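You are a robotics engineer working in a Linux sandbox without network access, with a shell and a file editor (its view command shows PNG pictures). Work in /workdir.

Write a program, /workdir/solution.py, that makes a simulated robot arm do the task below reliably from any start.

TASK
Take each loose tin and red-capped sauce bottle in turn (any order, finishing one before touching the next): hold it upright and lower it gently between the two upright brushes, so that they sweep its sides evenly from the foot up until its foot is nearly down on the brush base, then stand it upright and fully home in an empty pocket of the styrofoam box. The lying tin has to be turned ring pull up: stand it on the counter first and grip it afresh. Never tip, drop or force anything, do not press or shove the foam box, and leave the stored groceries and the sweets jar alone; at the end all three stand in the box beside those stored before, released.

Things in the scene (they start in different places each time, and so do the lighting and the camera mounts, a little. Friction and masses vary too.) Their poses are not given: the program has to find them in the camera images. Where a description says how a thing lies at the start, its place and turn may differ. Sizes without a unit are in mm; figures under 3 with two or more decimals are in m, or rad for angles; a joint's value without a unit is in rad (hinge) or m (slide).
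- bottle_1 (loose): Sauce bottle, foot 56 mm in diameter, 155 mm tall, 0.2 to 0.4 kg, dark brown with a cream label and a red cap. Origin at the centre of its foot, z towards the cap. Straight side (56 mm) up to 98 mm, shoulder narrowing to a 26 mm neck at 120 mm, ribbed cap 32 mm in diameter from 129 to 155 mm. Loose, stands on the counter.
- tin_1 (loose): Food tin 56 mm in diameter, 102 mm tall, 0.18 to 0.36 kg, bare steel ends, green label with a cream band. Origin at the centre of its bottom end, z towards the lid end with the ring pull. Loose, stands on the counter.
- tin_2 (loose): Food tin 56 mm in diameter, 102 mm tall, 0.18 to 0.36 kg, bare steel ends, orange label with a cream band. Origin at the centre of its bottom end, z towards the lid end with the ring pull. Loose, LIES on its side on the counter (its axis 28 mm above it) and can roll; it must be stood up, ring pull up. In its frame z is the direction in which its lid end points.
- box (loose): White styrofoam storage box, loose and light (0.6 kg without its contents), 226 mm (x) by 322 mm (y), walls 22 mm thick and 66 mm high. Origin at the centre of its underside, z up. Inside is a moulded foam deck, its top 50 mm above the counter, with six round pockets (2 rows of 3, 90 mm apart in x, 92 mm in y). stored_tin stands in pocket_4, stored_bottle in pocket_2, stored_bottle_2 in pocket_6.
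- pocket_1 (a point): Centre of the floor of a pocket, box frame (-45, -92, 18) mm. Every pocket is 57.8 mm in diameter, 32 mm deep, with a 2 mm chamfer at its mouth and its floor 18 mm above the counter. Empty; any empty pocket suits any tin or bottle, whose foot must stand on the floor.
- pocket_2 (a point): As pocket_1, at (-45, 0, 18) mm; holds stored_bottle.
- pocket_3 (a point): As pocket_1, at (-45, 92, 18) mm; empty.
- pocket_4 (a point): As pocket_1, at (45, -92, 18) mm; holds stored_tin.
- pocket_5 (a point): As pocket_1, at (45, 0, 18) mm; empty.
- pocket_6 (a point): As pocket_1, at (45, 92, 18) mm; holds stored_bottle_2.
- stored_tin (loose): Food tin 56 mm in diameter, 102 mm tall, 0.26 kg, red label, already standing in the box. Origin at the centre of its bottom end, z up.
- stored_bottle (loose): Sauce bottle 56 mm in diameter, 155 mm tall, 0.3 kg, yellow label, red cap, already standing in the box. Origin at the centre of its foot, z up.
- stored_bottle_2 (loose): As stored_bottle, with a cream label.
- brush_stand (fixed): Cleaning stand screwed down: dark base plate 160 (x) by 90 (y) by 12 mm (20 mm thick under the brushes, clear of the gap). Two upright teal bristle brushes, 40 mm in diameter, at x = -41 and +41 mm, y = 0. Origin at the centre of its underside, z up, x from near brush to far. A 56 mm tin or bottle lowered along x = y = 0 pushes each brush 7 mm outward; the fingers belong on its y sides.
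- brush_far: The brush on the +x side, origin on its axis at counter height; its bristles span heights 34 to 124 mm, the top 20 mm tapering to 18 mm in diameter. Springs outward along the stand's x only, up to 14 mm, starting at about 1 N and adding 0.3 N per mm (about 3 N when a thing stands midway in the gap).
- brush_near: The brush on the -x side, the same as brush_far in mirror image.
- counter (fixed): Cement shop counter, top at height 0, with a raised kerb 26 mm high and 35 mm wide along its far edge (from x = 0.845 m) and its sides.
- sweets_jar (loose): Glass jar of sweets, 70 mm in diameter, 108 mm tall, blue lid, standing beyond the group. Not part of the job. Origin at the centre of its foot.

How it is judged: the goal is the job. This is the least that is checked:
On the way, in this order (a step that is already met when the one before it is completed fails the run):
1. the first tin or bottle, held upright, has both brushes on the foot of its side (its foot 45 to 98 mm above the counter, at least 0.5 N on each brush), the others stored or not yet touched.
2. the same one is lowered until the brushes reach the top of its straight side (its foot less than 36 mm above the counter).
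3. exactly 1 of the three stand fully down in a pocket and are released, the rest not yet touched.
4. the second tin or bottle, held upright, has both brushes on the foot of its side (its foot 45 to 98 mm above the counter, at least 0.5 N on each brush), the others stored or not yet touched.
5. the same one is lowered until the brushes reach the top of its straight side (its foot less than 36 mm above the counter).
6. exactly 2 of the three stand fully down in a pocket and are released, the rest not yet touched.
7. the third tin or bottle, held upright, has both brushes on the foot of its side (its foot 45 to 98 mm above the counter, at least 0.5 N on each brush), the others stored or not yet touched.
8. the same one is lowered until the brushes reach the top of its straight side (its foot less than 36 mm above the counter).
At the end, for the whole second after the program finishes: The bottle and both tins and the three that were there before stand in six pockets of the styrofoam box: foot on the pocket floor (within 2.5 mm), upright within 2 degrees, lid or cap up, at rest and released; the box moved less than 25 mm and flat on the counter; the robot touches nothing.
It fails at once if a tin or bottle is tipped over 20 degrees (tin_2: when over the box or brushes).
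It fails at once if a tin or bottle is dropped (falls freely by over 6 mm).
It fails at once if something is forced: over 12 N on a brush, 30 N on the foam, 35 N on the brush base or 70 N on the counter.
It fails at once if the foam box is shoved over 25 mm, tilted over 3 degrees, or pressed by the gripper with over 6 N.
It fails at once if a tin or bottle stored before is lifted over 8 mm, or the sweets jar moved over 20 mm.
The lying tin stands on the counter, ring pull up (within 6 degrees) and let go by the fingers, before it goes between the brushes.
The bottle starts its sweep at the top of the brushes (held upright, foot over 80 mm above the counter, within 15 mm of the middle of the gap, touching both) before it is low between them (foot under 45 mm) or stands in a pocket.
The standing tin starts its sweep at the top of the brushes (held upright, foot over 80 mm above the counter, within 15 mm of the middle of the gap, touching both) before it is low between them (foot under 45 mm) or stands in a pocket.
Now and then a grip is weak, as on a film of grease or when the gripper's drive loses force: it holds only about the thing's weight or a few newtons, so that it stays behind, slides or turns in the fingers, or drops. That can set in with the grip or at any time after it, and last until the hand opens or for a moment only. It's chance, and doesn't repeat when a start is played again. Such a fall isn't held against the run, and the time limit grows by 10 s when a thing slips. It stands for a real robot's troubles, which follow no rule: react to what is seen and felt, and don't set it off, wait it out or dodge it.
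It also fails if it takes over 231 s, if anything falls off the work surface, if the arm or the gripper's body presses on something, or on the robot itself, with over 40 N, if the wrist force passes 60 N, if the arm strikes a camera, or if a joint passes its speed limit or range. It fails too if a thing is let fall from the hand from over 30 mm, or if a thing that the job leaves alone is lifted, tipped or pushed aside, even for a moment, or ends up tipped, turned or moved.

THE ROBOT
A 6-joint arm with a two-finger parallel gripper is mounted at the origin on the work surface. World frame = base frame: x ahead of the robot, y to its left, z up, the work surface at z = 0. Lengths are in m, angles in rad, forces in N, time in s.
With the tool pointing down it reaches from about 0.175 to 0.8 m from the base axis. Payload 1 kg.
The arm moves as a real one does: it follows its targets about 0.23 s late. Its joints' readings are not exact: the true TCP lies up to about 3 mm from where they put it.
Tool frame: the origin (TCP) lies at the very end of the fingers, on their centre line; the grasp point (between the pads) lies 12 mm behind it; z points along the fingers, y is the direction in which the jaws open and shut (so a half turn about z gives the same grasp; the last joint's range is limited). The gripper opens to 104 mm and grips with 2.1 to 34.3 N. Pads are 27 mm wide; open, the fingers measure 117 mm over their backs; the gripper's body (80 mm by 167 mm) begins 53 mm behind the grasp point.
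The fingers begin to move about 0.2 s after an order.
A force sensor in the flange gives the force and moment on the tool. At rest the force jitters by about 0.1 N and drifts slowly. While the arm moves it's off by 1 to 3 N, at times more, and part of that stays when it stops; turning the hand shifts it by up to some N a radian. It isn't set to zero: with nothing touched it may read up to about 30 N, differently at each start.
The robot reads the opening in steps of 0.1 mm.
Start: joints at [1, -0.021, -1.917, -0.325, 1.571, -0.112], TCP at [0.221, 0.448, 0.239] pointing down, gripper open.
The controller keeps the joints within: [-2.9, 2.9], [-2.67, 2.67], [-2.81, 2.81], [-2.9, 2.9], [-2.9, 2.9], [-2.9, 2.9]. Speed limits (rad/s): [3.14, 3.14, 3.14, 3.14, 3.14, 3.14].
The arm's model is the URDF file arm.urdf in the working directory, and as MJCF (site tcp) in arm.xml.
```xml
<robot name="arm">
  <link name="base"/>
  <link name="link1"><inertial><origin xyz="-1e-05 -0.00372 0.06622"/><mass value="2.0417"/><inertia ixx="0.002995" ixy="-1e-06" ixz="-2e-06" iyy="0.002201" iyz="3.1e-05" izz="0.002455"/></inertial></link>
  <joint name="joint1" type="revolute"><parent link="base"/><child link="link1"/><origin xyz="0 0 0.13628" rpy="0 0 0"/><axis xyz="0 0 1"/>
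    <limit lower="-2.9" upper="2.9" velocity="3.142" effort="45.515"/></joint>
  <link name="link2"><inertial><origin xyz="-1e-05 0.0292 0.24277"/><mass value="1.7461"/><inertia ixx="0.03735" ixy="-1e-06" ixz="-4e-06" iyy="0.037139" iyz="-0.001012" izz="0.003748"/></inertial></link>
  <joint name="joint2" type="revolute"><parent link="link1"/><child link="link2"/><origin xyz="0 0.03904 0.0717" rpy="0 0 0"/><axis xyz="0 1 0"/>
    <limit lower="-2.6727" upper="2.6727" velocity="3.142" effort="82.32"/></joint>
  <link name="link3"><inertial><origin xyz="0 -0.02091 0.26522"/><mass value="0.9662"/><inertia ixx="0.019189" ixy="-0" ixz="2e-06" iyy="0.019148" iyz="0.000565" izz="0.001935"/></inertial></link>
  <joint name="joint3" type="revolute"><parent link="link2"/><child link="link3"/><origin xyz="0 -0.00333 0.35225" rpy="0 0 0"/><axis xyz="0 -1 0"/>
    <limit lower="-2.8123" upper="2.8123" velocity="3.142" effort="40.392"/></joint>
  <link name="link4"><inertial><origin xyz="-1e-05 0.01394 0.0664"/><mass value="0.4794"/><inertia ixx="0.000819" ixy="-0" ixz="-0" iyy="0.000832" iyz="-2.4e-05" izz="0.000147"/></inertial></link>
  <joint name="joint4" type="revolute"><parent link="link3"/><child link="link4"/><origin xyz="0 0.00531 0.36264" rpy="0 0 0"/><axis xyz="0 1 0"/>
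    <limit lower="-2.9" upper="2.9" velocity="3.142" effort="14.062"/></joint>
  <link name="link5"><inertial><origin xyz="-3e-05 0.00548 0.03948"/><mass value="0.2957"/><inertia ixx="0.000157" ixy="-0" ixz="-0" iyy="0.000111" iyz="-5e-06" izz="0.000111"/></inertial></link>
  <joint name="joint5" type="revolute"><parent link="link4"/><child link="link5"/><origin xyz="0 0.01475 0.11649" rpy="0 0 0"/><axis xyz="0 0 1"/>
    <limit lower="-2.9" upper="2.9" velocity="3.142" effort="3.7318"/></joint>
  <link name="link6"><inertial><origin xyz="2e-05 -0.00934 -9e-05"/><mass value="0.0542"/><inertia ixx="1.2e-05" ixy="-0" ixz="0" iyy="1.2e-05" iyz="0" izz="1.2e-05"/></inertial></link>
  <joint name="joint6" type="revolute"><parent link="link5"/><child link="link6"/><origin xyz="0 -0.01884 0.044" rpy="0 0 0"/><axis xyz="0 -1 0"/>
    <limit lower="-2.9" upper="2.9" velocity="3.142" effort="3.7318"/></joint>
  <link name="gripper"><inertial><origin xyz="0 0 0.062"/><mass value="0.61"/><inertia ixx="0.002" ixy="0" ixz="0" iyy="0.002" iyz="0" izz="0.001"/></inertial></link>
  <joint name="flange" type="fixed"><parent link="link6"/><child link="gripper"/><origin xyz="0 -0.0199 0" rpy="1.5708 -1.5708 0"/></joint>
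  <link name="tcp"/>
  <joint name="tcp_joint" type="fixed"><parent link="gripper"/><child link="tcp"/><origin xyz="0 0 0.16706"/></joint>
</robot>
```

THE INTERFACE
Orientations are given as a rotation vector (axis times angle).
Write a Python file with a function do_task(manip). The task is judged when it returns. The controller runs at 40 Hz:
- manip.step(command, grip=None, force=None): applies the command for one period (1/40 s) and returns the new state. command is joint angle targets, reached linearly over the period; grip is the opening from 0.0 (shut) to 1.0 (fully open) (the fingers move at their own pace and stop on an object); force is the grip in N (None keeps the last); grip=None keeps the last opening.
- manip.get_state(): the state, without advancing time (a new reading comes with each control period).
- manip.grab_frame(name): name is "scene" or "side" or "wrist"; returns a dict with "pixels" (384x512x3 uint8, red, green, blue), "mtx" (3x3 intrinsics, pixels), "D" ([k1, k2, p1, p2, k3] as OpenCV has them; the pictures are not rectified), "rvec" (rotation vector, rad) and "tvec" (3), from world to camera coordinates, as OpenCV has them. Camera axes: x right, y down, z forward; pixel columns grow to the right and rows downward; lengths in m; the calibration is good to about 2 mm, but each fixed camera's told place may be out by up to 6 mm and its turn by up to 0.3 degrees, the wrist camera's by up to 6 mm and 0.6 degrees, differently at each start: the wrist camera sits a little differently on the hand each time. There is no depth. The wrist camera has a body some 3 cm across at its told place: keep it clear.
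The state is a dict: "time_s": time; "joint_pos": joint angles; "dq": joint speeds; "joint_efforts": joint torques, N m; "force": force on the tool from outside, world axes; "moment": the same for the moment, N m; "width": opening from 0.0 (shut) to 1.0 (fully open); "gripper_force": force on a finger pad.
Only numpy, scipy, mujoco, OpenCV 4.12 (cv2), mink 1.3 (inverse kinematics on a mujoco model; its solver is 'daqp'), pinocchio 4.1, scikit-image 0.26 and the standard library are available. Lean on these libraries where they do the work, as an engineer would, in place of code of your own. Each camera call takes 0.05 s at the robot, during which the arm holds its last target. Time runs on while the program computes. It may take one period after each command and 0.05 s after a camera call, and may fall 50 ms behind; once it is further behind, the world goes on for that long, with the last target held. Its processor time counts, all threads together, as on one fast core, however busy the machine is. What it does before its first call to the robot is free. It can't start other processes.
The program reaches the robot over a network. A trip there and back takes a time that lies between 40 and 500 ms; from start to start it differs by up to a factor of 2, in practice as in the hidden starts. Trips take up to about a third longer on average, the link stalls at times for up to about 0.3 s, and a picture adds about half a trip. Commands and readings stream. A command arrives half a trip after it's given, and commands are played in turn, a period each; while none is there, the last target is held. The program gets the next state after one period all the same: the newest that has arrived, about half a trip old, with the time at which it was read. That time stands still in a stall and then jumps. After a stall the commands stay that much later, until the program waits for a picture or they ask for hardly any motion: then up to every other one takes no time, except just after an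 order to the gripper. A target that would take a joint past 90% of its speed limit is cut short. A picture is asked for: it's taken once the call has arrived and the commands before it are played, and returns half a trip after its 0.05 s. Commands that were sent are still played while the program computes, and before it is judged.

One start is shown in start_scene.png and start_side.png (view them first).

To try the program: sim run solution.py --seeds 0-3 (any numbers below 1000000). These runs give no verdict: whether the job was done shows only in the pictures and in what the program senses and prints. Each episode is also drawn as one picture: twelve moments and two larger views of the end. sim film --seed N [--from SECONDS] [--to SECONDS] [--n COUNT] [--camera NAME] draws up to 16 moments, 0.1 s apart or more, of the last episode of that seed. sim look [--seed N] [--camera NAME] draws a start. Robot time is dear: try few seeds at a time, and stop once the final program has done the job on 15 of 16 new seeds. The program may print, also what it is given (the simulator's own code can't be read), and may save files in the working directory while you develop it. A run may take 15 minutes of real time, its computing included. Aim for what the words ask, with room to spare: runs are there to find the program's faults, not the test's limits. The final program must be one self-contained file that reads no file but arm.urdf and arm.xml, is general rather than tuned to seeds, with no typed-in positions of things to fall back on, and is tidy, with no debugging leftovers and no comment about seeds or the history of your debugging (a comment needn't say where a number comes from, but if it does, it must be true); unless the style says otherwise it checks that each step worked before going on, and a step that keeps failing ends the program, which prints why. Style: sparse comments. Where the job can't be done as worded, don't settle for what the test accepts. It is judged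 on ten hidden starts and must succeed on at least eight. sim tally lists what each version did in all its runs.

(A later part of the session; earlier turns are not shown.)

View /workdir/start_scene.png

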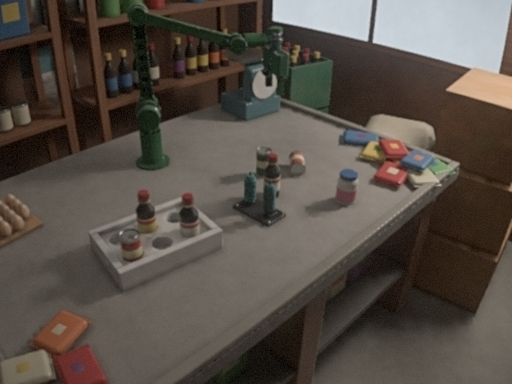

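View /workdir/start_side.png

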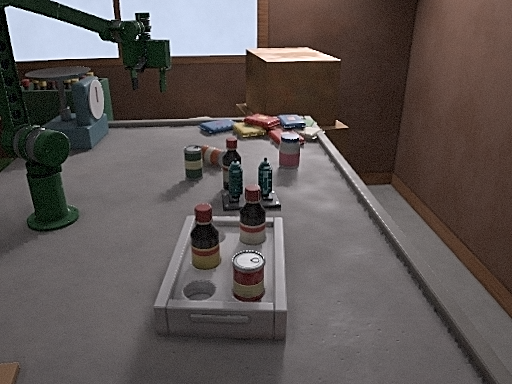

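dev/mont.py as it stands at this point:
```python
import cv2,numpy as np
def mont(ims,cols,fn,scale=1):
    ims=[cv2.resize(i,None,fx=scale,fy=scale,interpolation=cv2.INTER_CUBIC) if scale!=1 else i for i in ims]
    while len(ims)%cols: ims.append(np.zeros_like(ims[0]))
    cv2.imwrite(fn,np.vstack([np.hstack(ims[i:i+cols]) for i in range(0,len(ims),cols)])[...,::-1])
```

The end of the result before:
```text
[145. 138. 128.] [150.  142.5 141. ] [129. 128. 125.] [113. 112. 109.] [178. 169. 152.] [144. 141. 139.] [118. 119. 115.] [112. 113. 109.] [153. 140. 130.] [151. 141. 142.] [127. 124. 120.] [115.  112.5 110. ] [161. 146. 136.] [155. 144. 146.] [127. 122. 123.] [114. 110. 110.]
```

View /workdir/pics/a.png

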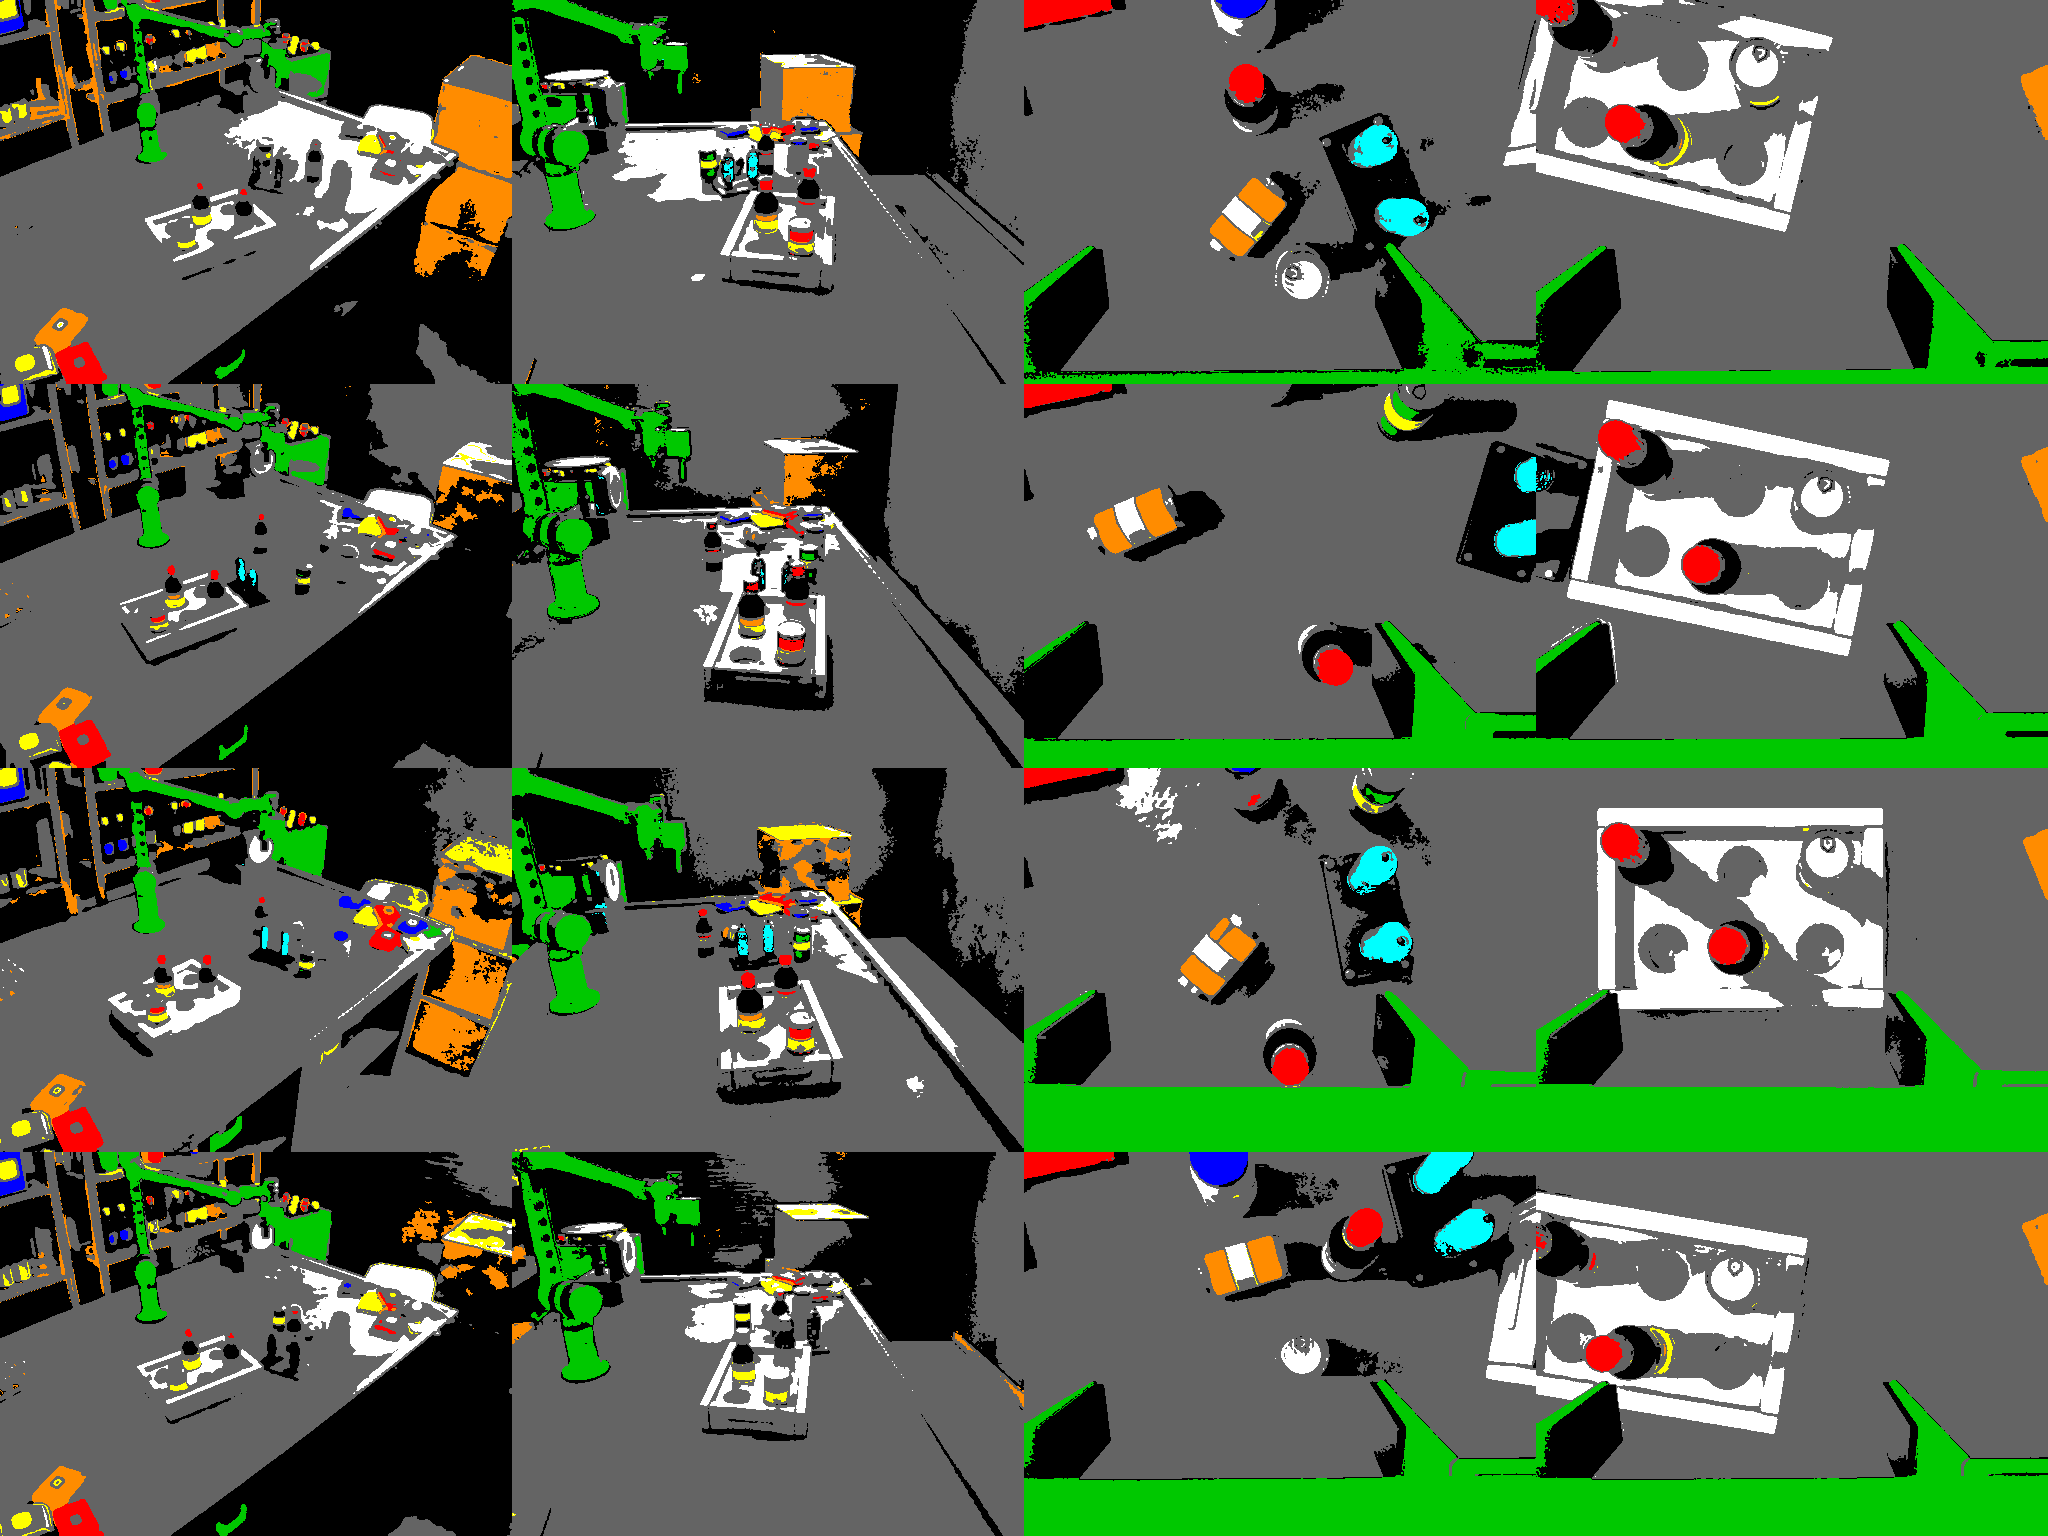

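```bash
cd /workdir; cat > dev/part1.py <<'E'
"""Sweep two tins and a bottle between the brushes and stand them in the foam box.

The wrist camera finds things by colour; a Kalman filter on their edges then refines their poses
together with the camera's mount, the joints' offsets and the pose of the thing in the hand.
"""
from collections import namedtuple

import cv2
import mink
import mujoco
import numpy as np
from scipy.spatial.transform import Rotation

cv2.setNumThreads(1)

DT = 1 / 40
OPENING = 0.104
RADIUS = 0.028
HEIGHT = {"bottle": 0.155, "tin_1": 0.102, "tin_2": 0.102}
POCKETS = {i + 1: np.array([0.09 * (i // 3) - 0.045, 0.092 * (i % 3 - 1), 0.018]) for i in range(6)}
STORED = {2: "bottle", 4: "tin", 6: "bottle"}
DECK, PLATE, BRUSH_X = 0.050, 0.012, 0.041
COUNTER = np.array([[0.15, -0.62], [0.83, 0.62]])
UP = np.array([0.0, 0.0, 1.0])
inv, norm = np.linalg.inv, np.linalg.norm


class Failure(Exception):
    """A step did not work."""


def pose(p=(0, 0, 0), yaw=0.0, pitch=0.0, roll=0.0):
    T = np.eye(4)
    T[:3, :3] = Rotation.from_euler("ZYX", [yaw, pitch, roll]).as_matrix()
    T[:3, 3] = p
    return T


def nudged(T, shift=(0, 0, 0), turn=(0, 0, 0)):
    """T shifted, and turned about its own origin, along the axes of its parent."""
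    T = T.copy()
    T[:3, :3] = Rotation.from_rotvec(turn).as_matrix() @ T[:3, :3]
    T[:3, 3] += shift
    return T


def apply(T, points):
    return np.asarray(points) @ T[:3, :3].T + T[:3, 3]


def heading(v):
    return np.arctan2(v[1], v[0])


def lean(T):
    return np.arccos(np.clip(T[2, 2], -1, 1))


def spokes(n):
    a = np.arange(n) * 2 * np.pi / n
    return np.c_[np.cos(a), np.sin(a), np.zeros(n)]


# ---------------------------------------------------------------- what things look like

RED, ORANGE, GREEN, TEAL, BLUE, DARK, LIGHT, DULL = range(8)
BRIGHTER = np.array([1.0, 1.0, 1.0]) / 3
REDDER = np.array([1.0, -0.5, -0.5])
GREENER = np.array([-1.0, 1.0, 0.0])
ANY = np.zeros(3)

# An outline: the colour changes by `contrast` towards its left, as seen against `along`.
Edge = namedtuple("Edge", "points along contrast sigma name")


def ring(r, z, contrast, sigma=0.5, at=(0, 0), n=40, name=""):
    s = spokes(n)
    return Edge(r * s + [at[0], at[1], z], np.cross(UP, s), contrast, sigma, name)


def line(a, b, contrast, sigma=0.5, n=24, name=""):
    a, b = np.array(a), np.array(b)
    return Edge(np.linspace(a, b, n), np.tile((b - a) / norm(b - a), (n, 1)), contrast, sigma, name)


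def flanks(eye, r, z0, z1, contrast, sigma=0.5, at=(0, 0), name=""):
    """The two outlines of an upright cylinder as seen from `eye`."""
    d = eye[:2] - at
    if norm(d) < 1.3 * r:
        return []
    edges = []
    for side, ends in ((1, (z0, z1)), (-1, (z1, z0))):
        a = heading(d) + side * np.arccos(r / norm(d))
        x, y = at[0] + r * np.cos(a), at[1] + r * np.sin(a)
        edges.append(line((x, y, ends[0]), (x, y, ends[1]), contrast, sigma, 12, name))
    return edges


def outline(x, y, z, contrast, sigma, eye, name=""):
    """The sides of a block's top face that are seen against the counter."""
    c = np.array([[x, -y, z], [x, y, z], [-x, y, z], [-x, -y, z]])
    sides = zip(c, np.roll(c, -1, 0))
    return [line(0.96 * a + 0.04 * b, 0.04 * a + 0.96 * b, contrast, sigma, 40, name)
            for a, b in sides if np.cross(b - a, eye - a)[2] > 0]


def edges_of(name, eye):
    if name == "box":
        edges = outline(0.113, 0.161, 0.065, BRIGHTER, 0.4, eye, "rim")
        for number, p in POCKETS.items():
            if STORED.get(number) == "bottle":
                edges.append(ring(0.016, p[2] + 0.155, REDDER, 1.2, p[:2], 24, "scap"))
            elif number in STORED:
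                edges.append(ring(0.028, p[2] + 0.102, ANY, 1.2, p[:2], name="stop"))
            else:
                edges.append(ring(0.0295, DECK - 0.001, -BRIGHTER, 0.8, p[:2], name="mouth"))
        return edges
    if name == "stand":
        return outline(0.080, 0.045, PLATE, -BRIGHTER, 0.8, eye, "plate")
    if name == "jar":
        return [ring(0.035, 0.108, ANY, 2.0, name="jar")]
    if name == "bottle":
        return [ring(0.016, 0.155, REDDER, name="cap"), *flanks(eye, RADIUS, 0.005, 0.095, ANY, name="bflank")]
    return [ring(RADIUS, 0.102, ANY, name="top"), *flanks(eye, RADIUS, 0.01, 0.092, ANY, name="tflank")]


def pad_edges(width):
    """The tips and far edges of the pads, in the tool frame."""
    edges = []
    for side in (1, -1):
        y = side * width / 2
        corners = np.array([[0.012, y, 0], [-0.012, y, 0], [-0.0135, y, -0.002], [-0.0135, y, -0.022]])
        for a, b in (corners[:2], corners[2:]):
            edges.append(line(*((a, b) if side < 0 else (b, a)), -BRIGHTER, 0.4, 12, "pad%d%d" % (side, a[2] < 0)))
    return edges


def patches_of(name):
    """Rows of (point, outward normal, colour) on a thing's surface."""
    def patch(r, z, colour, slope=0.0, at=(0, 0), n=12):
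        s = spokes(n)
        return np.c_[r * s + [at[0], at[1], z], np.cos(slope) * s + np.sin(slope) * UP, np.full(n, colour)]

    def top(r, z, colour, at=(0, 0), n=8):
        return patch(r, z, colour, np.pi / 2, at, n)

    def border(x, y, z, colour, n=6):
        u = np.linspace(-1, 1, n)
        xy = [p for s in (-1, 1) for t in u for p in ((s * x, t * y), (t * x, s * y))]
        return np.array([(*p, z, *UP, colour) for p in xy])

    if name == "box":
        rows = [border(0.104, 0.152, 0.066, LIGHT), border(0.123, 0.171, 0.066, DULL)]
        rows += [top(0.011, 0.173, RED, POCKETS[i][:2], 12) for i in STORED if STORED[i] == "bottle"]
    elif name == "stand":
        rows = [top(r, z, TEAL, (x, 0)) for x in (-BRUSH_X, BRUSH_X) for r, z in ((0.01, 0.12), (0.017, 0.104))]
        rows.append(border(0.066, 0.036, PLATE, DARK, 3))
    elif name == "jar":
        rows = [top(0.029, 0.108, BLUE, n=12), top(0.012, 0.108, BLUE)]
    elif name == "bottle":
        rows = [top(0.012, 0.155, RED), top(0.005, 0.155, RED), patch(0.016, 0.147, RED), patch(0.016, 0.138, RED),
                patch(0.024, 0.107, DARK, 0.7), patch(RADIUS, 0.092, DARK), patch(RADIUS, 0.005, DARK)]
    else:
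        label = GREEN if name == "tin_1" else ORANGE
        rows = [patch(RADIUS, z, label, n=16) for z in (0.014, 0.032, 0.070, 0.088)]
        rows.append(patch(RADIUS, 0.051, LIGHT, n=16))
    return np.vstack(rows)


class Picture:
    """An undistorted wrist picture, with the colour classes of what the hand does not hide."""

    def __init__(self, frame, width):
        self.K, self.width = np.array(frame["mtx"]), width
        self.told = inv(nudged(np.eye(4), np.ravel(frame["tvec"]), np.ravel(frame["rvec"])))
        rgb = cv2.undistort(frame["pixels"], self.K, np.array(frame["D"])).astype(np.float32)
        self.rgb = cv2.GaussianBlur(rgb, (0, 0), 0.8)
        self.camera = self.q = self.free = self._colours = None

    def project(self, points):
        p = apply(inv(self.camera), points)
        return p[..., :2] / np.maximum(p[..., 2:], 1e-3) * self.K[0, 0] + self.K[:2, 2]

    def index(self, uv):
        """Row and column of each pixel; the picture's border, which is never free, stands for outside."""
        rows, columns = self.rgb.shape[:2]
        return np.clip(uv[..., 1] + 0.5, 0, rows - 1).astype(int), np.clip(uv[..., 0] + 0.5, 0, columns - 1).astype(int)

    def mask_hand(self, tool):
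        free = np.zeros(self.rgb.shape[:2], np.uint8)
        free[2:-2, 2:-2] = 1
        r, g, b = self.rgb[:, 150:350].transpose(2, 0, 1)
        housing = np.flatnonzero(((g > 1.2 * r) & (g > 1.08 * b)).mean(1) < 0.8)
        self.horizon = max(housing.max() - 4, 280)
        free[self.horizon:] = 0
        self.frame_free = free.copy()
        for side in (1, -1):
            finger = [(x, side * (self.width / 2 + y), z) for x in (-0.016, 0.016)
                      for y, z in ((-0.002, 0.003), (0.009, 0.003), (-0.002, -0.08), (0.03, -0.08))]
            hull = cv2.convexHull(self.project(apply(tool, finger)).astype(np.int32))
            cv2.fillConvexPoly(free, hull, 0)
        self.free = free

    @property
    def colours(self):
        if self._colours is None:
            sample = self.rgb[::6, ::6][self.free[::6, ::6] > 0]
            grey = np.median(sample[np.ptp(sample, axis=1) < 0.2 * sample.max(1)], 0)
            h, s, v = cv2.split(cv2.cvtColor(self.rgb / grey, cv2.COLOR_RGB2HSV))
            vivid = (s > 0.35) & (v > 0.4)
            masks = [vivid & ((h > 340) | (h < 9)), vivid & (h >= 9) & (h < 32),
                     (h > 90) & (h < 163) & (s > 0.15) & (v > 0.15), vivid & (h >= 163) & (h < 197),
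                     vivid & (h >= 197) & (h < 235), (v < 0.7) & ~vivid,
                     (s < 0.45) & ((v > 1.17) | (v > 0.7) & (s > 0.12) & (h > 35) & (h < 80)), v < 1.17]
            self._colours = np.array([cv2.blur(m.astype(np.float32), (5, 5)) for m in masks])
        return self._colours


def colour_match(name, poses, pictures):
    """For each pose: how much of the visible surface has the right colour, and how much is visible."""
    patches = patches_of(name).astype(np.float32)
    poses = np.asarray(poses, np.float32)
    turn = poses[:, :3, :3].transpose(0, 2, 1)
    points, normals = patches[:, :3] @ turn + poses[:, None, :3, 3], patches[:, 3:6] @ turn
    right = seen = 0.0
    for picture in pictures:
        ray = picture.camera[:3, 3].astype(np.float32) - points
        row, column = picture.index(picture.project(points))
        facing = np.einsum("ijk,ijk->ij", ray, normals) / np.sqrt(np.einsum("ijk,ijk->ij", ray, ray))
        weight = np.maximum(facing, 0) * picture.free[row, column]
        right += (weight * picture.colours[patches[:, 6].astype(int), row, column]).sum(1)
        seen += weight.sum(1)
    return right, seen


def search(name, pictures, lying=False, allowed=None):
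    """The pose on the counter that best fits a thing's colours, with its score and its share of right colours."""
    colour = {"box": RED, "stand": TEAL, "jar": BLUE, "bottle": RED, "tin_1": GREEN, "tin_2": ORANGE}[name]
    anchor = {"box": POCKETS[2] + 0.155 * UP, "stand": (BRUSH_X, 0, 0.11), "jar": 0.108 * UP,
              "bottle": 0.148 * UP}.get(name, 0.078 * UP)
    rest = (pose(RADIUS * UP, pitch=np.pi / 2) if lying else pose())
    rest[:2, 3] -= apply(rest, anchor)[:2]
    yaws = np.arange(0, 2 * np.pi, np.pi / 18 if name == "box" else np.pi / 8) if lying or name not in (*HEIGHT, "jar") else [0.0]

    def placed(xya):
        T = np.tile(np.eye(4), (len(xya), 1, 1))
        T[:, :3, :3] = Rotation.from_euler("z", xya[:, 2:]).as_matrix()
        T[:, :2, 3] = xya[:, :2]
        return T @ rest

    def score(xya):
        right, seen = colour_match(name, placed(xya), pictures)
        return np.where(allowed(placed(xya)[:, :3, 3]) if allowed else True, right - 0.3 * seen, -1e3)

    cells = np.mgrid[COUNTER[0, 0]:COUNTER[1, 0]:0.012, COUNTER[0, 1]:COUNTER[1, 1]:0.012].reshape(2, -1).T
    hits = 0.0
    for picture in pictures:
        index = picture.index(picture.project(np.c_[cells, np.full(len(cells), apply(rest, anchor)[2])]))
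        hits = hits + picture.colours[colour][index] * picture.free[index]
    cells = cells[[i for i in np.argsort(-hits)[:150] if hits[i] > 0.3]]
    if not len(cells):
        return rest, 0.0, 0.0
    xya = np.array([(*cell, yaw) for cell in cells for yaw in yaws])
    xya = xya[np.argsort(-score(xya))[:6]]
    moves = np.mgrid[-1:2, -1:2, -1:2].reshape(3, -1).T * [1, 1, 15 * (len(yaws) > 1)]
    for step in (0.008, 0.006, 0.004, 0.002, 0.001):
        trials = xya[:, None] + step * np.unique(moves, axis=0)
        scores = score(trials.reshape(-1, 3)).reshape(len(xya), -1)
        xya = trials[np.arange(len(xya)), scores.argmax(1)]
    best = placed(xya)[scores.max(1).argmax()]
    right, seen = colour_match(name, [best], pictures)
    return best, scores.max(), right[0] / max(seen[0], 1e-6)


# ---------------------------------------------------------------- kinematics and solids

THINGS = ("box", "stand", "jar", *HEIGHT)


def solids_of(name):
    """(type, size, position) of the shapes that make up a thing."""
    def post(r, z0, z1, at=(0, 0, 0)):
        return mujoco.mjtGeom.mjGEOM_CYLINDER, (r, (z1 - z0) / 2, 0), np.add(at, (z0 + z1) / 2 * UP)

    def block(x, y, z, at=(0, 0)):
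        return mujoco.mjtGeom.mjGEOM_BOX, (x, y, z / 2), (*at, z / 2)

    def item(kind, at=(0, 0, 0)):
        if kind == "bottle":
            return [post(RADIUS, 0, 0.1, at), post(0.022, 0.1, 0.11, at), post(0.016, 0.11, 0.155, at)]
        return [post(RADIUS, 0, 0.102, at)]

    if name == "box":
        walls = [block(0.011, 0.161, 0.066, (s * 0.102, 0)) for s in (-1, 1)]
        walls += [block(0.113, 0.011, 0.066, (0, s * 0.15)) for s in (-1, 1)]
        return [block(0.1, 0.15, DECK), *walls, *(s for i in STORED for s in item(STORED[i], POCKETS[i]))]
    if name == "stand":
        return [block(0.08, 0.045, PLATE), *(post(r, z0, z1, (x, 0, 0)) for x in (-BRUSH_X, BRUSH_X)
                                            for r, z0, z1 in ((0.02, PLATE, 0.112), (0.006, 0.112, 0.13)))]
    return [post(0.036, 0, 0.108)] if name == "jar" else item(name)


class Model:
    """The arm and the things as simple solids, for kinematics, lines of sight and clearances."""

    def __init__(self):
        spec, shape = mujoco.MjSpec.from_file("arm.xml"), mujoco.mjtGeom
        spec.worldbody.add_geom(name="counter", type=shape.mjGEOM_PLANE, size=(2, 2, 1), group=1)
        for name in THINGS:
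            body = spec.worldbody.add_body(name=name, mocap=True)
            for kind, size, at in solids_of(name):
                body.add_geom(type=kind, size=size, pos=at)
        for link, r, ends in (("link3", 0.04, (0, -0.02, 0, 0, -0.02, 0.36)), ("link4", 0.04, (0, 0.015, 0, 0, 0.015, 0.1)),
                              ("link5", 0.04, (0, 0.02, 0.044, 0, -0.01, 0.044))):
            spec.body(link).add_geom(name=link, type=shape.mjGEOM_CAPSULE, size=(r, 0, 0), fromto=ends, group=1)
        hand = spec.body("gripper").add_body(name="tool", pos=spec.site("tcp").pos)
        hand.add_geom(name="housing", type=shape.mjGEOM_BOX, size=(0.04, 0.0835, 0.05), pos=(0, 0, -0.115), group=1)
        hand.add_geom(name="camera", type=shape.mjGEOM_SPHERE, size=(0.028, 0, 0), pos=(0, 0, -0.115), group=1)
        for side in (1, -1):
            hand.add_geom(name=f"finger{side}", type=shape.mjGEOM_BOX, size=(0.0135, 0.004, 0.0325),
                          pos=(0, side * OPENING / 2, -0.0325), group=1)
        self.m = spec.compile()
        self.d = mujoco.MjData(self.m)
        self.solver = mink.Configuration(self.m)
        self.task = mink.FrameTask("tcp", "site", position_cost=1.0, orientation_cost=0.3)

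    def fk(self, q):
        self.d.qpos[:] = q
        mujoco.mj_kinematics(self.m, self.d)
        T = np.eye(4)
        T[:3, :3], T[:3, 3] = self.d.site("tcp").xmat.reshape(3, 3), self.d.site("tcp").xpos
        return T

    def ik(self, T, q):
        """The joint angles near q that put the tool at T, or None."""
        self.solver.update(np.array(q))
        self.task.set_target(mink.SE3.from_matrix(T))
        for _ in range(30):
            v = mink.solve_ik(self.solver, [self.task], 1.0, "daqp", damping=1e-6, limits=[])
            size = np.abs(v).max()
            self.solver.integrate_inplace(v * min(1.0, 0.5 / (size + 1e-12)), 1.0)
            if size < 1e-3:
                return self.solver.q
        return None

    def place(self, poses):
        for name in THINGS:
            T, i = poses.get(name, pose(-5 * UP)), self.m.body(name).mocapid[0]
            self.d.mocap_pos[i] = T[:3, 3]
            mujoco.mju_mat2Quat(self.d.mocap_quat[i], T[:3, :3].flatten())
        mujoco.mj_kinematics(self.m, self.d)

    def first_hits(self, eye, points):
        """The body that the line of sight to each point meets first, and how far before the point."""
        rays = points - eye
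        length = norm(rays, axis=1)
        bodies, gaps, geom = np.zeros(len(rays), int), np.zeros(len(rays)), np.zeros(1, np.int32)
        groups = np.array([1, 0, 0, 0, 0, 0], np.uint8)
        for i, ray in enumerate(rays / length[:, None]):
            distance = mujoco.mj_ray(self.m, self.d, eye, ray, groups, 1, -1, geom)
            if distance >= 0:
                bodies[i], gaps[i] = self.m.geom_bodyid[geom[0]], length[i] - distance
        return bodies, gaps


# ---------------------------------------------------------------- estimation

class Tracker:
    """Iterated Kalman filter on edges. A pose is in the world frame, or in the tool frame for the held thing."""

    BLOCKS = {name: slice(6 * i, 6 * i + 6) for i, name in enumerate(("joints", "mount", "sag", *THINGS))}

    def __init__(self, model, told_mount):
        self.model, self.told_mount = model, told_mount
        self.offsets, self.sag = np.zeros(6), np.zeros(6)
        self.poses, self.held = {"mount": told_mount.copy()}, None
        self.P = np.zeros((6 * len(self.BLOCKS),) * 2)
        self.forget("joints", [0, 0.002, 0.002, 0.004, 0.004, 0.004])
        self.forget("mount", [0.004] * 3 + [0.007] * 3)

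    def forget(self, name, sigmas):
        block = self.BLOCKS[name]
        self.P[block, :] = self.P[:, block] = 0
        self.P[block, block] = np.diag(np.square(sigmas))

    def loosen(self, name, sigmas):
        self.P[self.BLOCKS[name], self.BLOCKS[name]] += np.diag(np.square(sigmas))

    def put(self, name, T, shift=0.008, yaw=0.0):
        self.poses[name] = T
        self.forget(name, [shift, shift, 0, 0, 0, yaw])

    def tool(self, q):
        return nudged(self.model.fk(q + self.offsets), self.sag[:3], self.sag[3:])

    def world(self, tool):
        return {name: tool @ T if name == self.held else T for name, T in self.poses.items() if name in THINGS}

    def aim(self, picture):
        tool = self.tool(picture.q)
        picture.camera = tool @ self.poses["mount"]
        picture.mask_hand(tool)
        return tool

    def shift(self, dx):
        self.offsets = self.offsets + dx[self.BLOCKS["joints"]]
        self.sag = self.sag + dx[self.BLOCKS["sag"]]
        for name, T in self.poses.items():
            self.poses[name] = nudged(T, *dx[self.BLOCKS[name]].reshape(2, 3))

    def visible_edges(self, picture, names):
        """The edge points in plain view, as arrays: owner, point, direction, contrast, variance."""
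        tool = self.aim(picture)
        frames = {**self.world(tool), "pads": tool}
        self.model.place(frames)
        eye, rows = picture.camera[:3, 3], []
        for k, name in enumerate(names):
            T = frames[name]
            for edge in pad_edges(picture.width) if name == "pads" else edges_of(name, apply(inv(T), eye)):
                points = apply(T, edge.points)
                uv = picture.project(points)
                keep = (picture.frame_free if name == "pads" else picture.free)[picture.index(uv)] > 0
                if name != "pads" and keep.any():
                    across = np.cross(edge.along[keep] @ T[:3, :3].T, points[keep] - eye)
                    across *= 0.002 / norm(across, axis=1)[:, None]
                    (a, gap_a), (b, gap_b) = (self.model.first_hits(eye, points[keep] + s * across) for s in (1, -1))
                    own = self.model.m.body(name).id
                    hidden = ((a != own) & (gap_a > 0.003)) | ((b != own) & (gap_b > 0.003))
                    keep[keep] = ~hidden & (np.minimum(gap_a, gap_b) < 0.003) & (np.maximum(gap_a, gap_b) < 0.03)
                n = keep.sum()
                # Errors along one edge are much alike, so it counts as no more than five readings.
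                rows.append(np.c_[np.full(n, k), edge.points[keep], edge.along[keep], np.tile(edge.contrast, (n, 1)),
                                  np.full(n, edge.sigma ** 2 * max(1, n / 5))])
                self.names += [edge.name] * n
        rows = np.vstack(rows)
        return rows[:, 0].astype(int), rows[:, 1:4], rows[:, 4:7], rows[:, 7:10], rows[:, 10]

    def linearise(self, picture, names, owner, points, along):
        """Each edge point's pixel, its normal, and how it moves along that normal with the state."""
        tool = self.tool(picture.q)
        anchors, axes = self.model.d.xanchor.copy(), self.model.d.xaxis.copy()
        picture.camera = camera = tool @ self.poses["mount"]
        frames = {**self.world(tool), "pads": tool}
        T = np.array([frames[name] for name in names])[owner]
        X = np.einsum("nij,nj->ni", T[:, :3, :3], points) + T[:, :3, 3]
        uv = picture.project(X)
        tangent = picture.project(X + 1e-4 * np.einsum("nij,nj->ni", T[:, :3, :3], along)) - uv
        normal = tangent[:, ::-1] * [1, -1] / norm(tangent, axis=1)[:, None]
        p = apply(inv(camera), X)
        g = picture.K[0, 0] / p[:, 2:] * np.c_[normal, -(normal * p[:, :2]).sum(1) / p[:, 2]] @ camera[:3, :3].T

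        def motion(origin, parent):
            return np.c_[g @ parent[:3, :3], np.cross(X - origin, g) @ parent[:3, :3]]

        H = np.zeros((len(X), len(self.P)))
        H[:, self.BLOCKS["mount"]] = -motion(camera[:3, 3], tool)
        for k, name in enumerate(names):
            mine, carried = owner == k, name in ("pads", self.held)
            if name != "pads":
                H[mine, self.BLOCKS[name]] = motion(frames[name][:3, 3], tool if carried else np.eye(4))[mine]
            if not carried:
                H[mine, self.BLOCKS["sag"]] = -motion(tool[:3, 3], np.eye(4))[mine]
                H[mine, self.BLOCKS["joints"]] = -np.einsum("njk,jk->nj", np.cross(X[mine, None] - anchors, g[mine, None]), axes)
        return uv, normal, H

    @staticmethod
    def find_edges(picture, uv, normal, contrast, reach):
        """Distance along the normal to the likeliest edge, and whether there is one."""
        steps = np.arange(-16, 16.1, 0.5)
        grid = (uv[:, None] + steps[:, None] * normal[:, None]).astype(np.float32)
        profile = cv2.remap(picture.rgb, grid, None, cv2.INTER_LINEAR, borderMode=cv2.BORDER_REPLICATE)
        slope = np.gradient(profile, 0.5, axis=1)
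        strength = np.where(contrast.any(1)[:, None], np.einsum("nsc,nc->ns", slope, contrast), norm(slope, axis=2) / 2)
        before, here, after = strength[:, :-2], strength[:, 1:-1], strength[:, 2:]
        peak = (here >= before) & (here > after) & (here > 1.5)
        merit = peak * np.sqrt(np.abs(here)) * np.exp(-0.5 * (steps[1:-1] / reach[:, None]) ** 2)
        best = np.arange(len(uv)), merit.argmax(1)
        curve = np.minimum(before[best] - 2 * here[best] + after[best], -1e-6)
        return steps[1:-1][best[1]] + 0.25 * (before[best] - after[best]) / curve, merit[best] > 0.1

    def update(self, picture, names):
        """Fit the named things to a picture. Returns the share of each one's visible edges that was found."""
        self.sag = np.zeros(6)
        self.forget("sag", [0.0004] * 3 + [0.001] * 3)
        x, prior = np.zeros(len(self.P)), self.P
        for i, limit in enumerate((8, 6, 4, 3, 2, 1.5, 1.2, 1.2)):
            if i in (0, 3):
                self.names = []
                owner, points, along, contrast, variance = self.visible_edges(picture, names)
                if not len(owner):
                    return dict.fromkeys(names, 0.0)
            uv, normal, H = self.linearise(picture, names, owner, points, along)
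            reach = np.clip(1.5 * np.sqrt(np.maximum((H @ prior * H).sum(1), 0)), 1.2, limit)
            residual, found = self.find_edges(picture, uv, normal, contrast, reach)
            weight = found / variance / (1 + (residual / (0.7 * reach)) ** 2) ** 2
            A = H.T * weight @ H
            self.P = np.linalg.solve(np.eye(len(x)) + prior @ A, prior)
            dx = self.P @ (H.T @ (weight * np.where(found, residual, 0)) + A @ x) - x
            self.shift(dx)
            x += dx
        self.P = (self.P + self.P.T) / 2
        self.aim(picture)
        self.debug = uv, normal, residual, found, self.names
        close = found & (np.abs(residual) < 1.5)
        return {name: close[owner == k].sum() / max((owner == k).sum(), 10) for k, name in enumerate(names)}
E
cat > dev/off1.py <<'E'
import sys,pickle,glob,time; sys.path.insert(0,'dev')
from part1 import *
from mont import mont
np.set_printoptions(precision=4,suppress=True,linewidth=160)
def overlay(tr,pic,s=2):
    im=cv2.resize(np.clip(pic.rgb*(0.6+0.4*pic.free[...,None]),0,255).astype(np.uint8),None,fx=s,fy=s,interpolation=cv2.INTER_CUBIC)
    uv,n,r,f,_=tr.debug
    for a,b,c,d in zip(uv,n,r,f):
        cv2.circle(im,tuple(np.round((a+.5)*s-.5).astype(int).tolist()),1,(0,255,0) if d and abs(c)<1 else (255,255,0) if d else (255,0,255),-1)
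    return im
if __name__=='__main__':
  for fn in sorted(glob.glob('data/p1_*')):
    D=pickle.load(open(fn,'rb')); model=Model(); pics=[]
    for n,f,s,q in D[2:]:
        p=Picture(f,s['width']*OPENING)
        if not pics: tr=Tracker(model,inv(model.fk(s['joint_pos']))@p.told)
        p.q=model.ik(p.told@inv(tr.told_mount),q); tr.aim(p); pics.append(p)
    ims=[]
    t=time.process_time(); print(tr.update(pics[0],['pads']),time.process_time()-t)
    for p in pics: tr.aim(p)
    for name in THINGS:
        t=time.process_time()
        al=None if name=='box' else lambda P:(abs(apply(inv(tr.poses['box']),P)[:,:2])>(.113,.161)).any(1)
        T,sc,sh=search(name,pics[1:4],name=='tin_2',al); tr.put(name,T,yaw=.06*(name in('box','stand','tin_2')))
        print(name,T[:3,3],round(heading(T[:3,2] if name=='tin_2' else T[:3,0]),2),round(sc,1),round(sh,2),'t',round(time.process_time()-t,2))
    for p in pics[1:]:
        t=time.process_time(); r=tr.update(p,[*THINGS,'pads']); print({k:round(float(v),2) for k,v in r.items()},round(time.process_time()-t,2),tr.sag*1e3); ims.append(overlay(tr,p))
    print('mount',(tr.poses['mount']-tr.told_mount)[:3,3]*1e3,'off',tr.offsets*1e3)
    for name in THINGS: print(name,tr.poses[name][:3,3],end=' ')
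    print(); mont(ims,2,'pics/o_%s.png'%fn[8])
E
python dev/off1.py
```

```text
{'pads': np.float64(0.5416666666666666)} 0.011639920000000137
box [ 0.5538 -0.1802  0.    ] -0.23 48.6 0.93 t 0.09
stand [0.4651 0.1652 0.    ] 0.32 31.7 0.69 t 0.01
jar [0.649 0.311 0.   ] 0.0 1.5 0.51 t 0.0
bottle [0.551 0.314 0.   ] 0.0 15.9 0.9 t 0.01
tin_1 [0.37  0.238 0.   ] 0.0 -0.9 0.01 t 0.0
tin_2 [0.4624 0.2903 0.028 ] 2.42 15.1 0.9 t 0.02
{'box': 0.0, 'stand': 0.87, 'jar': 0.71, 'bottle': 0.91, 'tin_1': 0.54, 'tin_2': 1.0, 'pads': 0.69} 0.04 [-0.022   0.001   0.141   0.0003  0.0628 -0.0353]
{'box': 0.93, 'stand': 0.93, 'jar': 0.0, 'bottle': 0.0, 'tin_1': 0.38, 'tin_2': 0.4, 'pads': 0.79} 0.14 [ 0.0325 -0.0435  0.1071 -0.2614 -0.2052 -0.0997]
{'box': 0.87, 'stand': 0.0, 'jar': 0.0, 'bottle': 0.0, 'tin_1': 0.0, 'tin_2': 0.0, 'pads': 0.71} 0.16 [-0.0487  0.1569  0.2962  0.5589 -0.2006  0.1364]
{'box': 0.86, 'stand': 0.0, 'jar': 0.0, 'bottle': 0.0, 'tin_1': 0.0, 'tin_2': 0.0, 'pads': 0.6} 0.11 [ 0.138  -0.0365  0.1344  0.0088 -0.2331 -0.0253]
{'box': 0.98, 'stand': 0.89, 'jar': 0.0, 'bottle': 0.0, 'tin_1': 0.0, 'tin_2': 0.0, 'pads': 0.71} 0.03 [ 0.1171  0.2425 -0.1749  0.3437 -0.0193 -0.1308]
{'box': 0.0, 'stand': 0.66, 'jar': 0.0, 'bottle': 0.85, 'tin_1': 0.32, 'tin_2': 0.89, 'pads': 0.77} 0.04 [-0.1427  0.2554  0.1378  0.4198  0.0975  0.1171]
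mount [ 0.9365 -2.2882  1.9935] off [-0.     -4.1776  4.1407 -2.979   2.2928  0.3917]
box [ 0.5591 -0.182   0.    ] stand [0.467  0.1631 0.    ] jar [0.655  0.3133 0.    ] bottle [0.5537 0.3171 0.    ] tin_1 [0.3775 0.2379 0.    ] tin_2 [0.4646 0.2913 0.028 ] 
{'pads': np.float64(0.6041666666666666)} 0.008440830000000066
box [ 0.5355 -0.1955  0.    ] -0.14 64.9 0.95 t 0.08
stand [0.5886 0.1312 0.    ] 0.17 24.4 0.62 t 0.02
jar [0.613 0.34  0.   ] 0.0 9.5 0.82 t 0.01
bottle [0.499 0.227 0.   ] 0.0 21.3 0.9 t 0.01
tin_1 [0.429 0.131 0.   ] 0.0 1.0 0.39 t 0.01
tin_2 [0.3894 0.3901 0.028 ] 2.09 12.7 0.86 t 0.03
{'box': 0.0, 'stand': 0.64, 'jar': 0.64, 'bottle': 0.77, 'tin_1': 0.85, 'tin_2': 1.0, 'pads': 0.58} 0.03 [-0.0114 -0.0308  0.1086  0.0837  0.0373 -0.0312]
{'box': 0.82, 'stand': 0.6, 'jar': 0.0, 'bottle': 0.54, 'tin_1': 0.74, 'tin_2': 0.0, 'pads': 0.56} 0.15 [-0.0904  0.1698  0.1893  0.2712 -0.0717  0.0624]
{'box': 0.89, 'stand': 0.0, 'jar': 0.0, 'bottle': 0.0, 'tin_1': 0.0, 'tin_2': 0.0, 'pads': 0.54} 0.17 [-0.316   0.1155  0.5884  1.0307  0.1163  0.2043]
{'box': 0.82, 'stand': 0.0, 'jar': 0.0, 'bottle': 0.0, 'tin_1': 0.0, 'tin_2': 0.0, 'pads': 0.56} 0.13 [ 0.2132 -0.2125  0.1017 -0.1552 -0.3299  0.0635]
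{'box': 0.96, 'stand': 0.6, 'jar': 0.0, 'bottle': 0.0, 'tin_1': 0.78, 'tin_2': 0.0, 'pads': 0.5} 0.11 [ 0.3186  0.0449 -0.0016  0.1563 -0.2313  0.4875]
{'box': 0.0, 'stand': 0.17, 'jar': 0.0, 'bottle': 0.68, 'tin_1': 0.88, 'tin_2': 0.0, 'pads': 0.67} 0.11 [ 0.0211  0.0164  0.0533  0.0678 -0.0315  0.3564]
mount [1.8239 0.8737 1.6899] off [ 0.     -6.6319  7.0191 -0.101   3.4651 -7.9197]
box [ 0.5415 -0.1946  0.    ] stand [0.5941 0.1393 0.    ] jar [0.6176 0.3427 0.    ] bottle [0.5018 0.232  0.    ] tin_1 [0.4314 0.1338 0.    ] tin_2 [0.3921 0.398  0.028 ] 
{'pads': np.float64(0.8541666666666666)} 0.00915045999999986
box [ 0.5049 -0.2448  0.    ] -0.22 68.9 0.95 t 0.06
stand [ 0.5282 -0.0051  0.    ] -0.24 29.0 0.82 t 0.02
jar [0. 0. 0.] 0.0 0.0 0.0 t 0.0
bottle [0.366 0.233 0.   ] 0.0 15.1 0.91 t 0.01
tin_1 [0.651 0.135 0.   ] 0.0 6.0 0.6 t 0.01
tin_2 [0.5368 0.4069 0.028 ] 1.96 13.6 0.88 t 0.03
{'box': 0.0, 'stand': 1.0, 'jar': 0.0, 'bottle': 0.89, 'tin_1': 0.91, 'tin_2': 0.98, 'pads': 0.79} 0.03 [-0.0478 -0.0142  0.1183  0.1486 -0.0704 -0.0152]
{'box': 0.93, 'stand': 0.75, 'jar': 0.0, 'bottle': 0.0, 'tin_1': 0.83, 'tin_2': 0.0, 'pads': 0.75} 0.15 [-0.0307 -0.002   0.0326  0.0382  0.0839 -0.3405]
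{'box': 0.93, 'stand': 0.5, 'jar': 0.0, 'bottle': 0.0, 'tin_1': 0.0, 'tin_2': 0.0, 'pads': 0.67} 0.19 [-0.0345 -0.1173 -0.1302 -0.3077  0.3385  0.0441]
{'box': 0.82, 'stand': 0.0, 'jar': 0.0, 'bottle': 0.0, 'tin_1': 0.0, 'tin_2': 0.0, 'pads': 0.69} 0.15 [ 0.1432 -0.1301 -0.2369 -0.2952 -0.0205 -0.0318]
{'box': 0.8, 'stand': 0.68, 'jar': 0.0, 'bottle': 0.0, 'tin_1': 0.0, 'tin_2': 0.0, 'pads': 0.88} 0.13 [ 0.2358  0.1353 -0.0402  0.2058 -0.2568  0.2568]
{'box': 0.0, 'stand': 0.0, 'jar': 0.0, 'bottle': 0.88, 'tin_1': 0.0, 'tin_2': 0.1, 'pads': 0.85} 0.06 [-0.1392  0.0711 -0.0619 -0.0099  0.1914  0.1242]
mount [-1.0211 -0.2831 -1.0913] off [-0.     -1.2302  2.4521 -5.0553 -2.3615  0.3842]
box [ 0.5071 -0.2483  0.    ] stand [ 0.5343 -0.0063  0.    ] jar [0. 0. 0.] bottle [0.3699 0.2349 0.    ] tin_1 [0.6614 0.1303 0.    ] tin_2 [0.542  0.4088 0.028 ] 
{'pads': np.float64(0.5833333333333334)} 0.010654710000000733
box [ 0.5918 -0.129   0.    ] 0.09 45.7 0.93 t 0.05
stand [0.5846 0.1493 0.    ] 0.16 18.3 0.53 t 0.02
jar [0. 0. 0.] 0.0 0.0 0.0 t 0.0
bottle [0.618 0.303 0.   ] 0.0 7.0 0.62 t 0.01
tin_1 [0.4   0.262 0.   ] 0.0 -0.1 0.28 t 0.01
tin_2 [0.5378 0.2752 0.028 ] 1.65 12.4 0.81 t 0.03
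{'box': 0.0, 'stand': 0.64, 'jar': 0.0, 'bottle': 0.86, 'tin_1': 0.37, 'tin_2': 0.94, 'pads': 0.65} 0.03 [-0.0102 -0.0119  0.0566  0.0072 -0.0463 -0.0133]
{'box': 0.95, 'stand': 0.56, 'jar': 0.0, 'bottle': 0.1, 'tin_1': 0.43, 'tin_2': 0.0, 'pads': 0.52} 0.04 [-0.0415  0.2203  0.5394 -0.1121 -0.2596  0.0461]
{'box': 0.37, 'stand': 0.0, 'jar': 0.0, 'bottle': 0.0, 'tin_1': 0.0, 'tin_2': 0.0, 'pads': 0.54} 0.03 [ 0.0084 -0.0155  0.005  -0.0127 -0.0301 -0.0327]
{'box': 0.35, 'stand': 0.0, 'jar': 0.0, 'bottle': 0.0, 'tin_1': 0.0, 'tin_2': 0.0, 'pads': 0.6} 0.02 [ 0.0326 -0.0352 -0.008  -0.0442 -0.0313 -0.0402]
{'box': 0.83, 'stand': 0.6, 'jar': 0.0, 'bottle': 0.0, 'tin_1': 0.0, 'tin_2': 0.0, 'pads': 0.5} 0.03 [ 0.0348  0.459   0.1781  0.4173 -0.1162  0.1719]
{'box': 0.0, 'stand': 0.33, 'jar': 0.0, 'bottle': 0.2, 'tin_1': 0.33, 'tin_2': 0.98, 'pads': 0.69} 0.03 [ 0.3308 -0.0778 -0.0499 -0.0745 -0.332  -0.3003]
mount [1.446  1.1559 2.7344] off [-0.     -5.052   5.5995 -5.1763 -0.5419 -1.0919]
box [ 0.602  -0.1329  0.    ] stand [0.5943 0.1499 0.    ] jar [0. 0. 0.] bottle [0.6295 0.3074 0.    ] tin_1 [0.3988 0.2598 0.    ] tin_2 [0.5391 0.2756 0.028 ] 
{'pads': np.float64(0.6904761904761905)} 0.008139669999999377
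box [ 0.502  -0.2577  0.    ] -0.02 62.2 0.95 t 0.06
stand [0.5028 0.1729 0.    ] -2.9 31.3 0.68 t 0.02
jar [0. 0. 0.] 0.0 0.0 0.0 t 0.0
bottle [0.348 0.274 0.   ] 0.0 14.4 0.88 t 0.01
tin_1 [0.648 0.171 0.   ] 0.0 4.7 0.53 t 0.01
tin_2 [0.49   0.3262 0.028 ] 2.45 14.1 0.88 t 0.03
{'box': 0.0, 'stand': 0.92, 'jar': 0.0, 'bottle': 0.79, 'tin_1': 0.94, 'tin_2': 0.98, 'pads': 0.82} 0.03 [-0.031   0.0089  0.1152 -0.009  -0.0308  0.0201]
{'box': 0.89, 'stand': 0.74, 'jar': 0.0, 'bottle': 0.0, 'tin_1': 0.94, 'tin_2': 0.0, 'pads': 0.69} 0.04 [-0.0055 -0.1926  0.1246 -0.5985 -0.0412 -0.322 ]
{'box': 0.93, 'stand': 0.0, 'jar': 0.0, 'bottle': 0.0, 'tin_1': 0.0, 'tin_2': 0.0, 'pads': 0.44} 0.18 [-0.339   0.1863  0.4309  0.954   0.5004  0.0194]
{'box': 0.89, 'stand': 0.0, 'jar': 0.0, 'bottle': 0.0, 'tin_1': 0.0, 'tin_2': 0.0, 'pads': 0.6} 0.17 [ 0.0358 -0.2271 -0.0957 -0.1967  0.0485  0.3154]
{'box': 0.64, 'stand': 0.87, 'jar': 0.0, 'bottle': 0.0, 'tin_1': 0.0, 'tin_2': 0.0, 'pads': 0.73} 0.11 [ 0.4656 -0.0322  0.0164  0.1253 -0.5757  0.1248]
{'box': 0.0, 'stand': 0.49, 'jar': 0.0, 'bottle': 1.0, 'tin_1': 0.0, 'tin_2': 1.0, 'pads': 0.53} 0.09 [ 0.0813 -0.0044 -0.0044  0.0032 -0.0989  0.0033]
mount [-4.8345 -0.9243 -2.7727] off [-0.     -2.3457  5.2075 -4.4922 -1.1774 -7.5116]
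box [ 0.5065 -0.2616  0.    ] stand [ 0.5066  0.1751 -0.    ] jar [0. 0. 0.] bottle [0.3499 0.2773 0.    ] tin_1 [0.6563 0.1713 0.    ] tin_2 [0.4933 0.328  0.028 ] 
{'pads': np.float64(0.65)} 0.008333040000000125
box [ 0.4863 -0.1498  0.    ] -0.17 61.7 0.91 t 0.07
stand [0.5985 0.1012 0.    ] -2.99 23.3 0.66 t 0.02
jar [0.638 0.348 0.   ] 0.0 5.1 0.77 t 0.01
bottle [0.555 0.208 0.   ] 0.0 30.3 0.93 t 0.01
tin_1 [0.405 0.249 0.   ] 0.0 -0.2 0.27 t 0.01
tin_2 [0.5291 0.3784 0.028 ] -1.31 14.3 0.88 t 0.03
{'box': 0.0, 'stand': 0.79, 'jar': 0.63, 'bottle': 0.91, 'tin_1': 0.24, 'tin_2': 0.96, 'pads': 0.5} 0.04 [-0.0325 -0.006   0.0814  0.0221 -0.0234 -0.0591]
{'box': 0.92, 'stand': 0.72, 'jar': 0.0, 'bottle': 0.88, 'tin_1': 0.59, 'tin_2': 0.94, 'pads': 0.64} 0.15 [-0.0202  0.3038  0.7053  0.1844 -0.0182 -0.1007]
{'box': 0.86, 'stand': 0.0, 'jar': 0.0, 'bottle': 0.0, 'tin_1': 0.0, 'tin_2': 0.0, 'pads': 0.67} 0.13 [ 0.367   0.2497  0.4696  0.9278 -0.9654 -0.3142]
{'box': 0.88, 'stand': 0.0, 'jar': 0.0, 'bottle': 0.0, 'tin_1': 0.0, 'tin_2': 0.0, 'pads': 0.52} 0.11 [ 0.2665  0.0208  0.2777  0.2348 -0.3546 -0.1407]
{'box': 0.86, 'stand': 0.45, 'jar': 0.0, 'bottle': 0.0, 'tin_1': 0.0, 'tin_2': 0.0, 'pads': 0.67} 0.1 [-0.6214  0.1595  0.2145  0.1579  0.7476 -0.3168]
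{'box': 0.0, 'stand': 0.1, 'jar': 0.0, 'bottle': 0.65, 'tin_1': 0.17, 'tin_2': 1.0, 'pads': 0.79} 0.03 [-0.1154  0.2781  0.0647  0.1413 -0.1312  0.1688]
mount [-0.921  -1.1111 -1.1639] off [ 0.     -9.4067  8.2297  1.0292 -0.9064  8.4755]
box [ 0.4908 -0.1553 -0.    ] stand [0.6126 0.0987 0.    ] jar [0.6492 0.3493 0.    ] bottle [0.561  0.2077 0.    ] tin_1 [0.4089 0.2439 0.    ] tin_2 [0.5348 0.3805 0.028 ]
```

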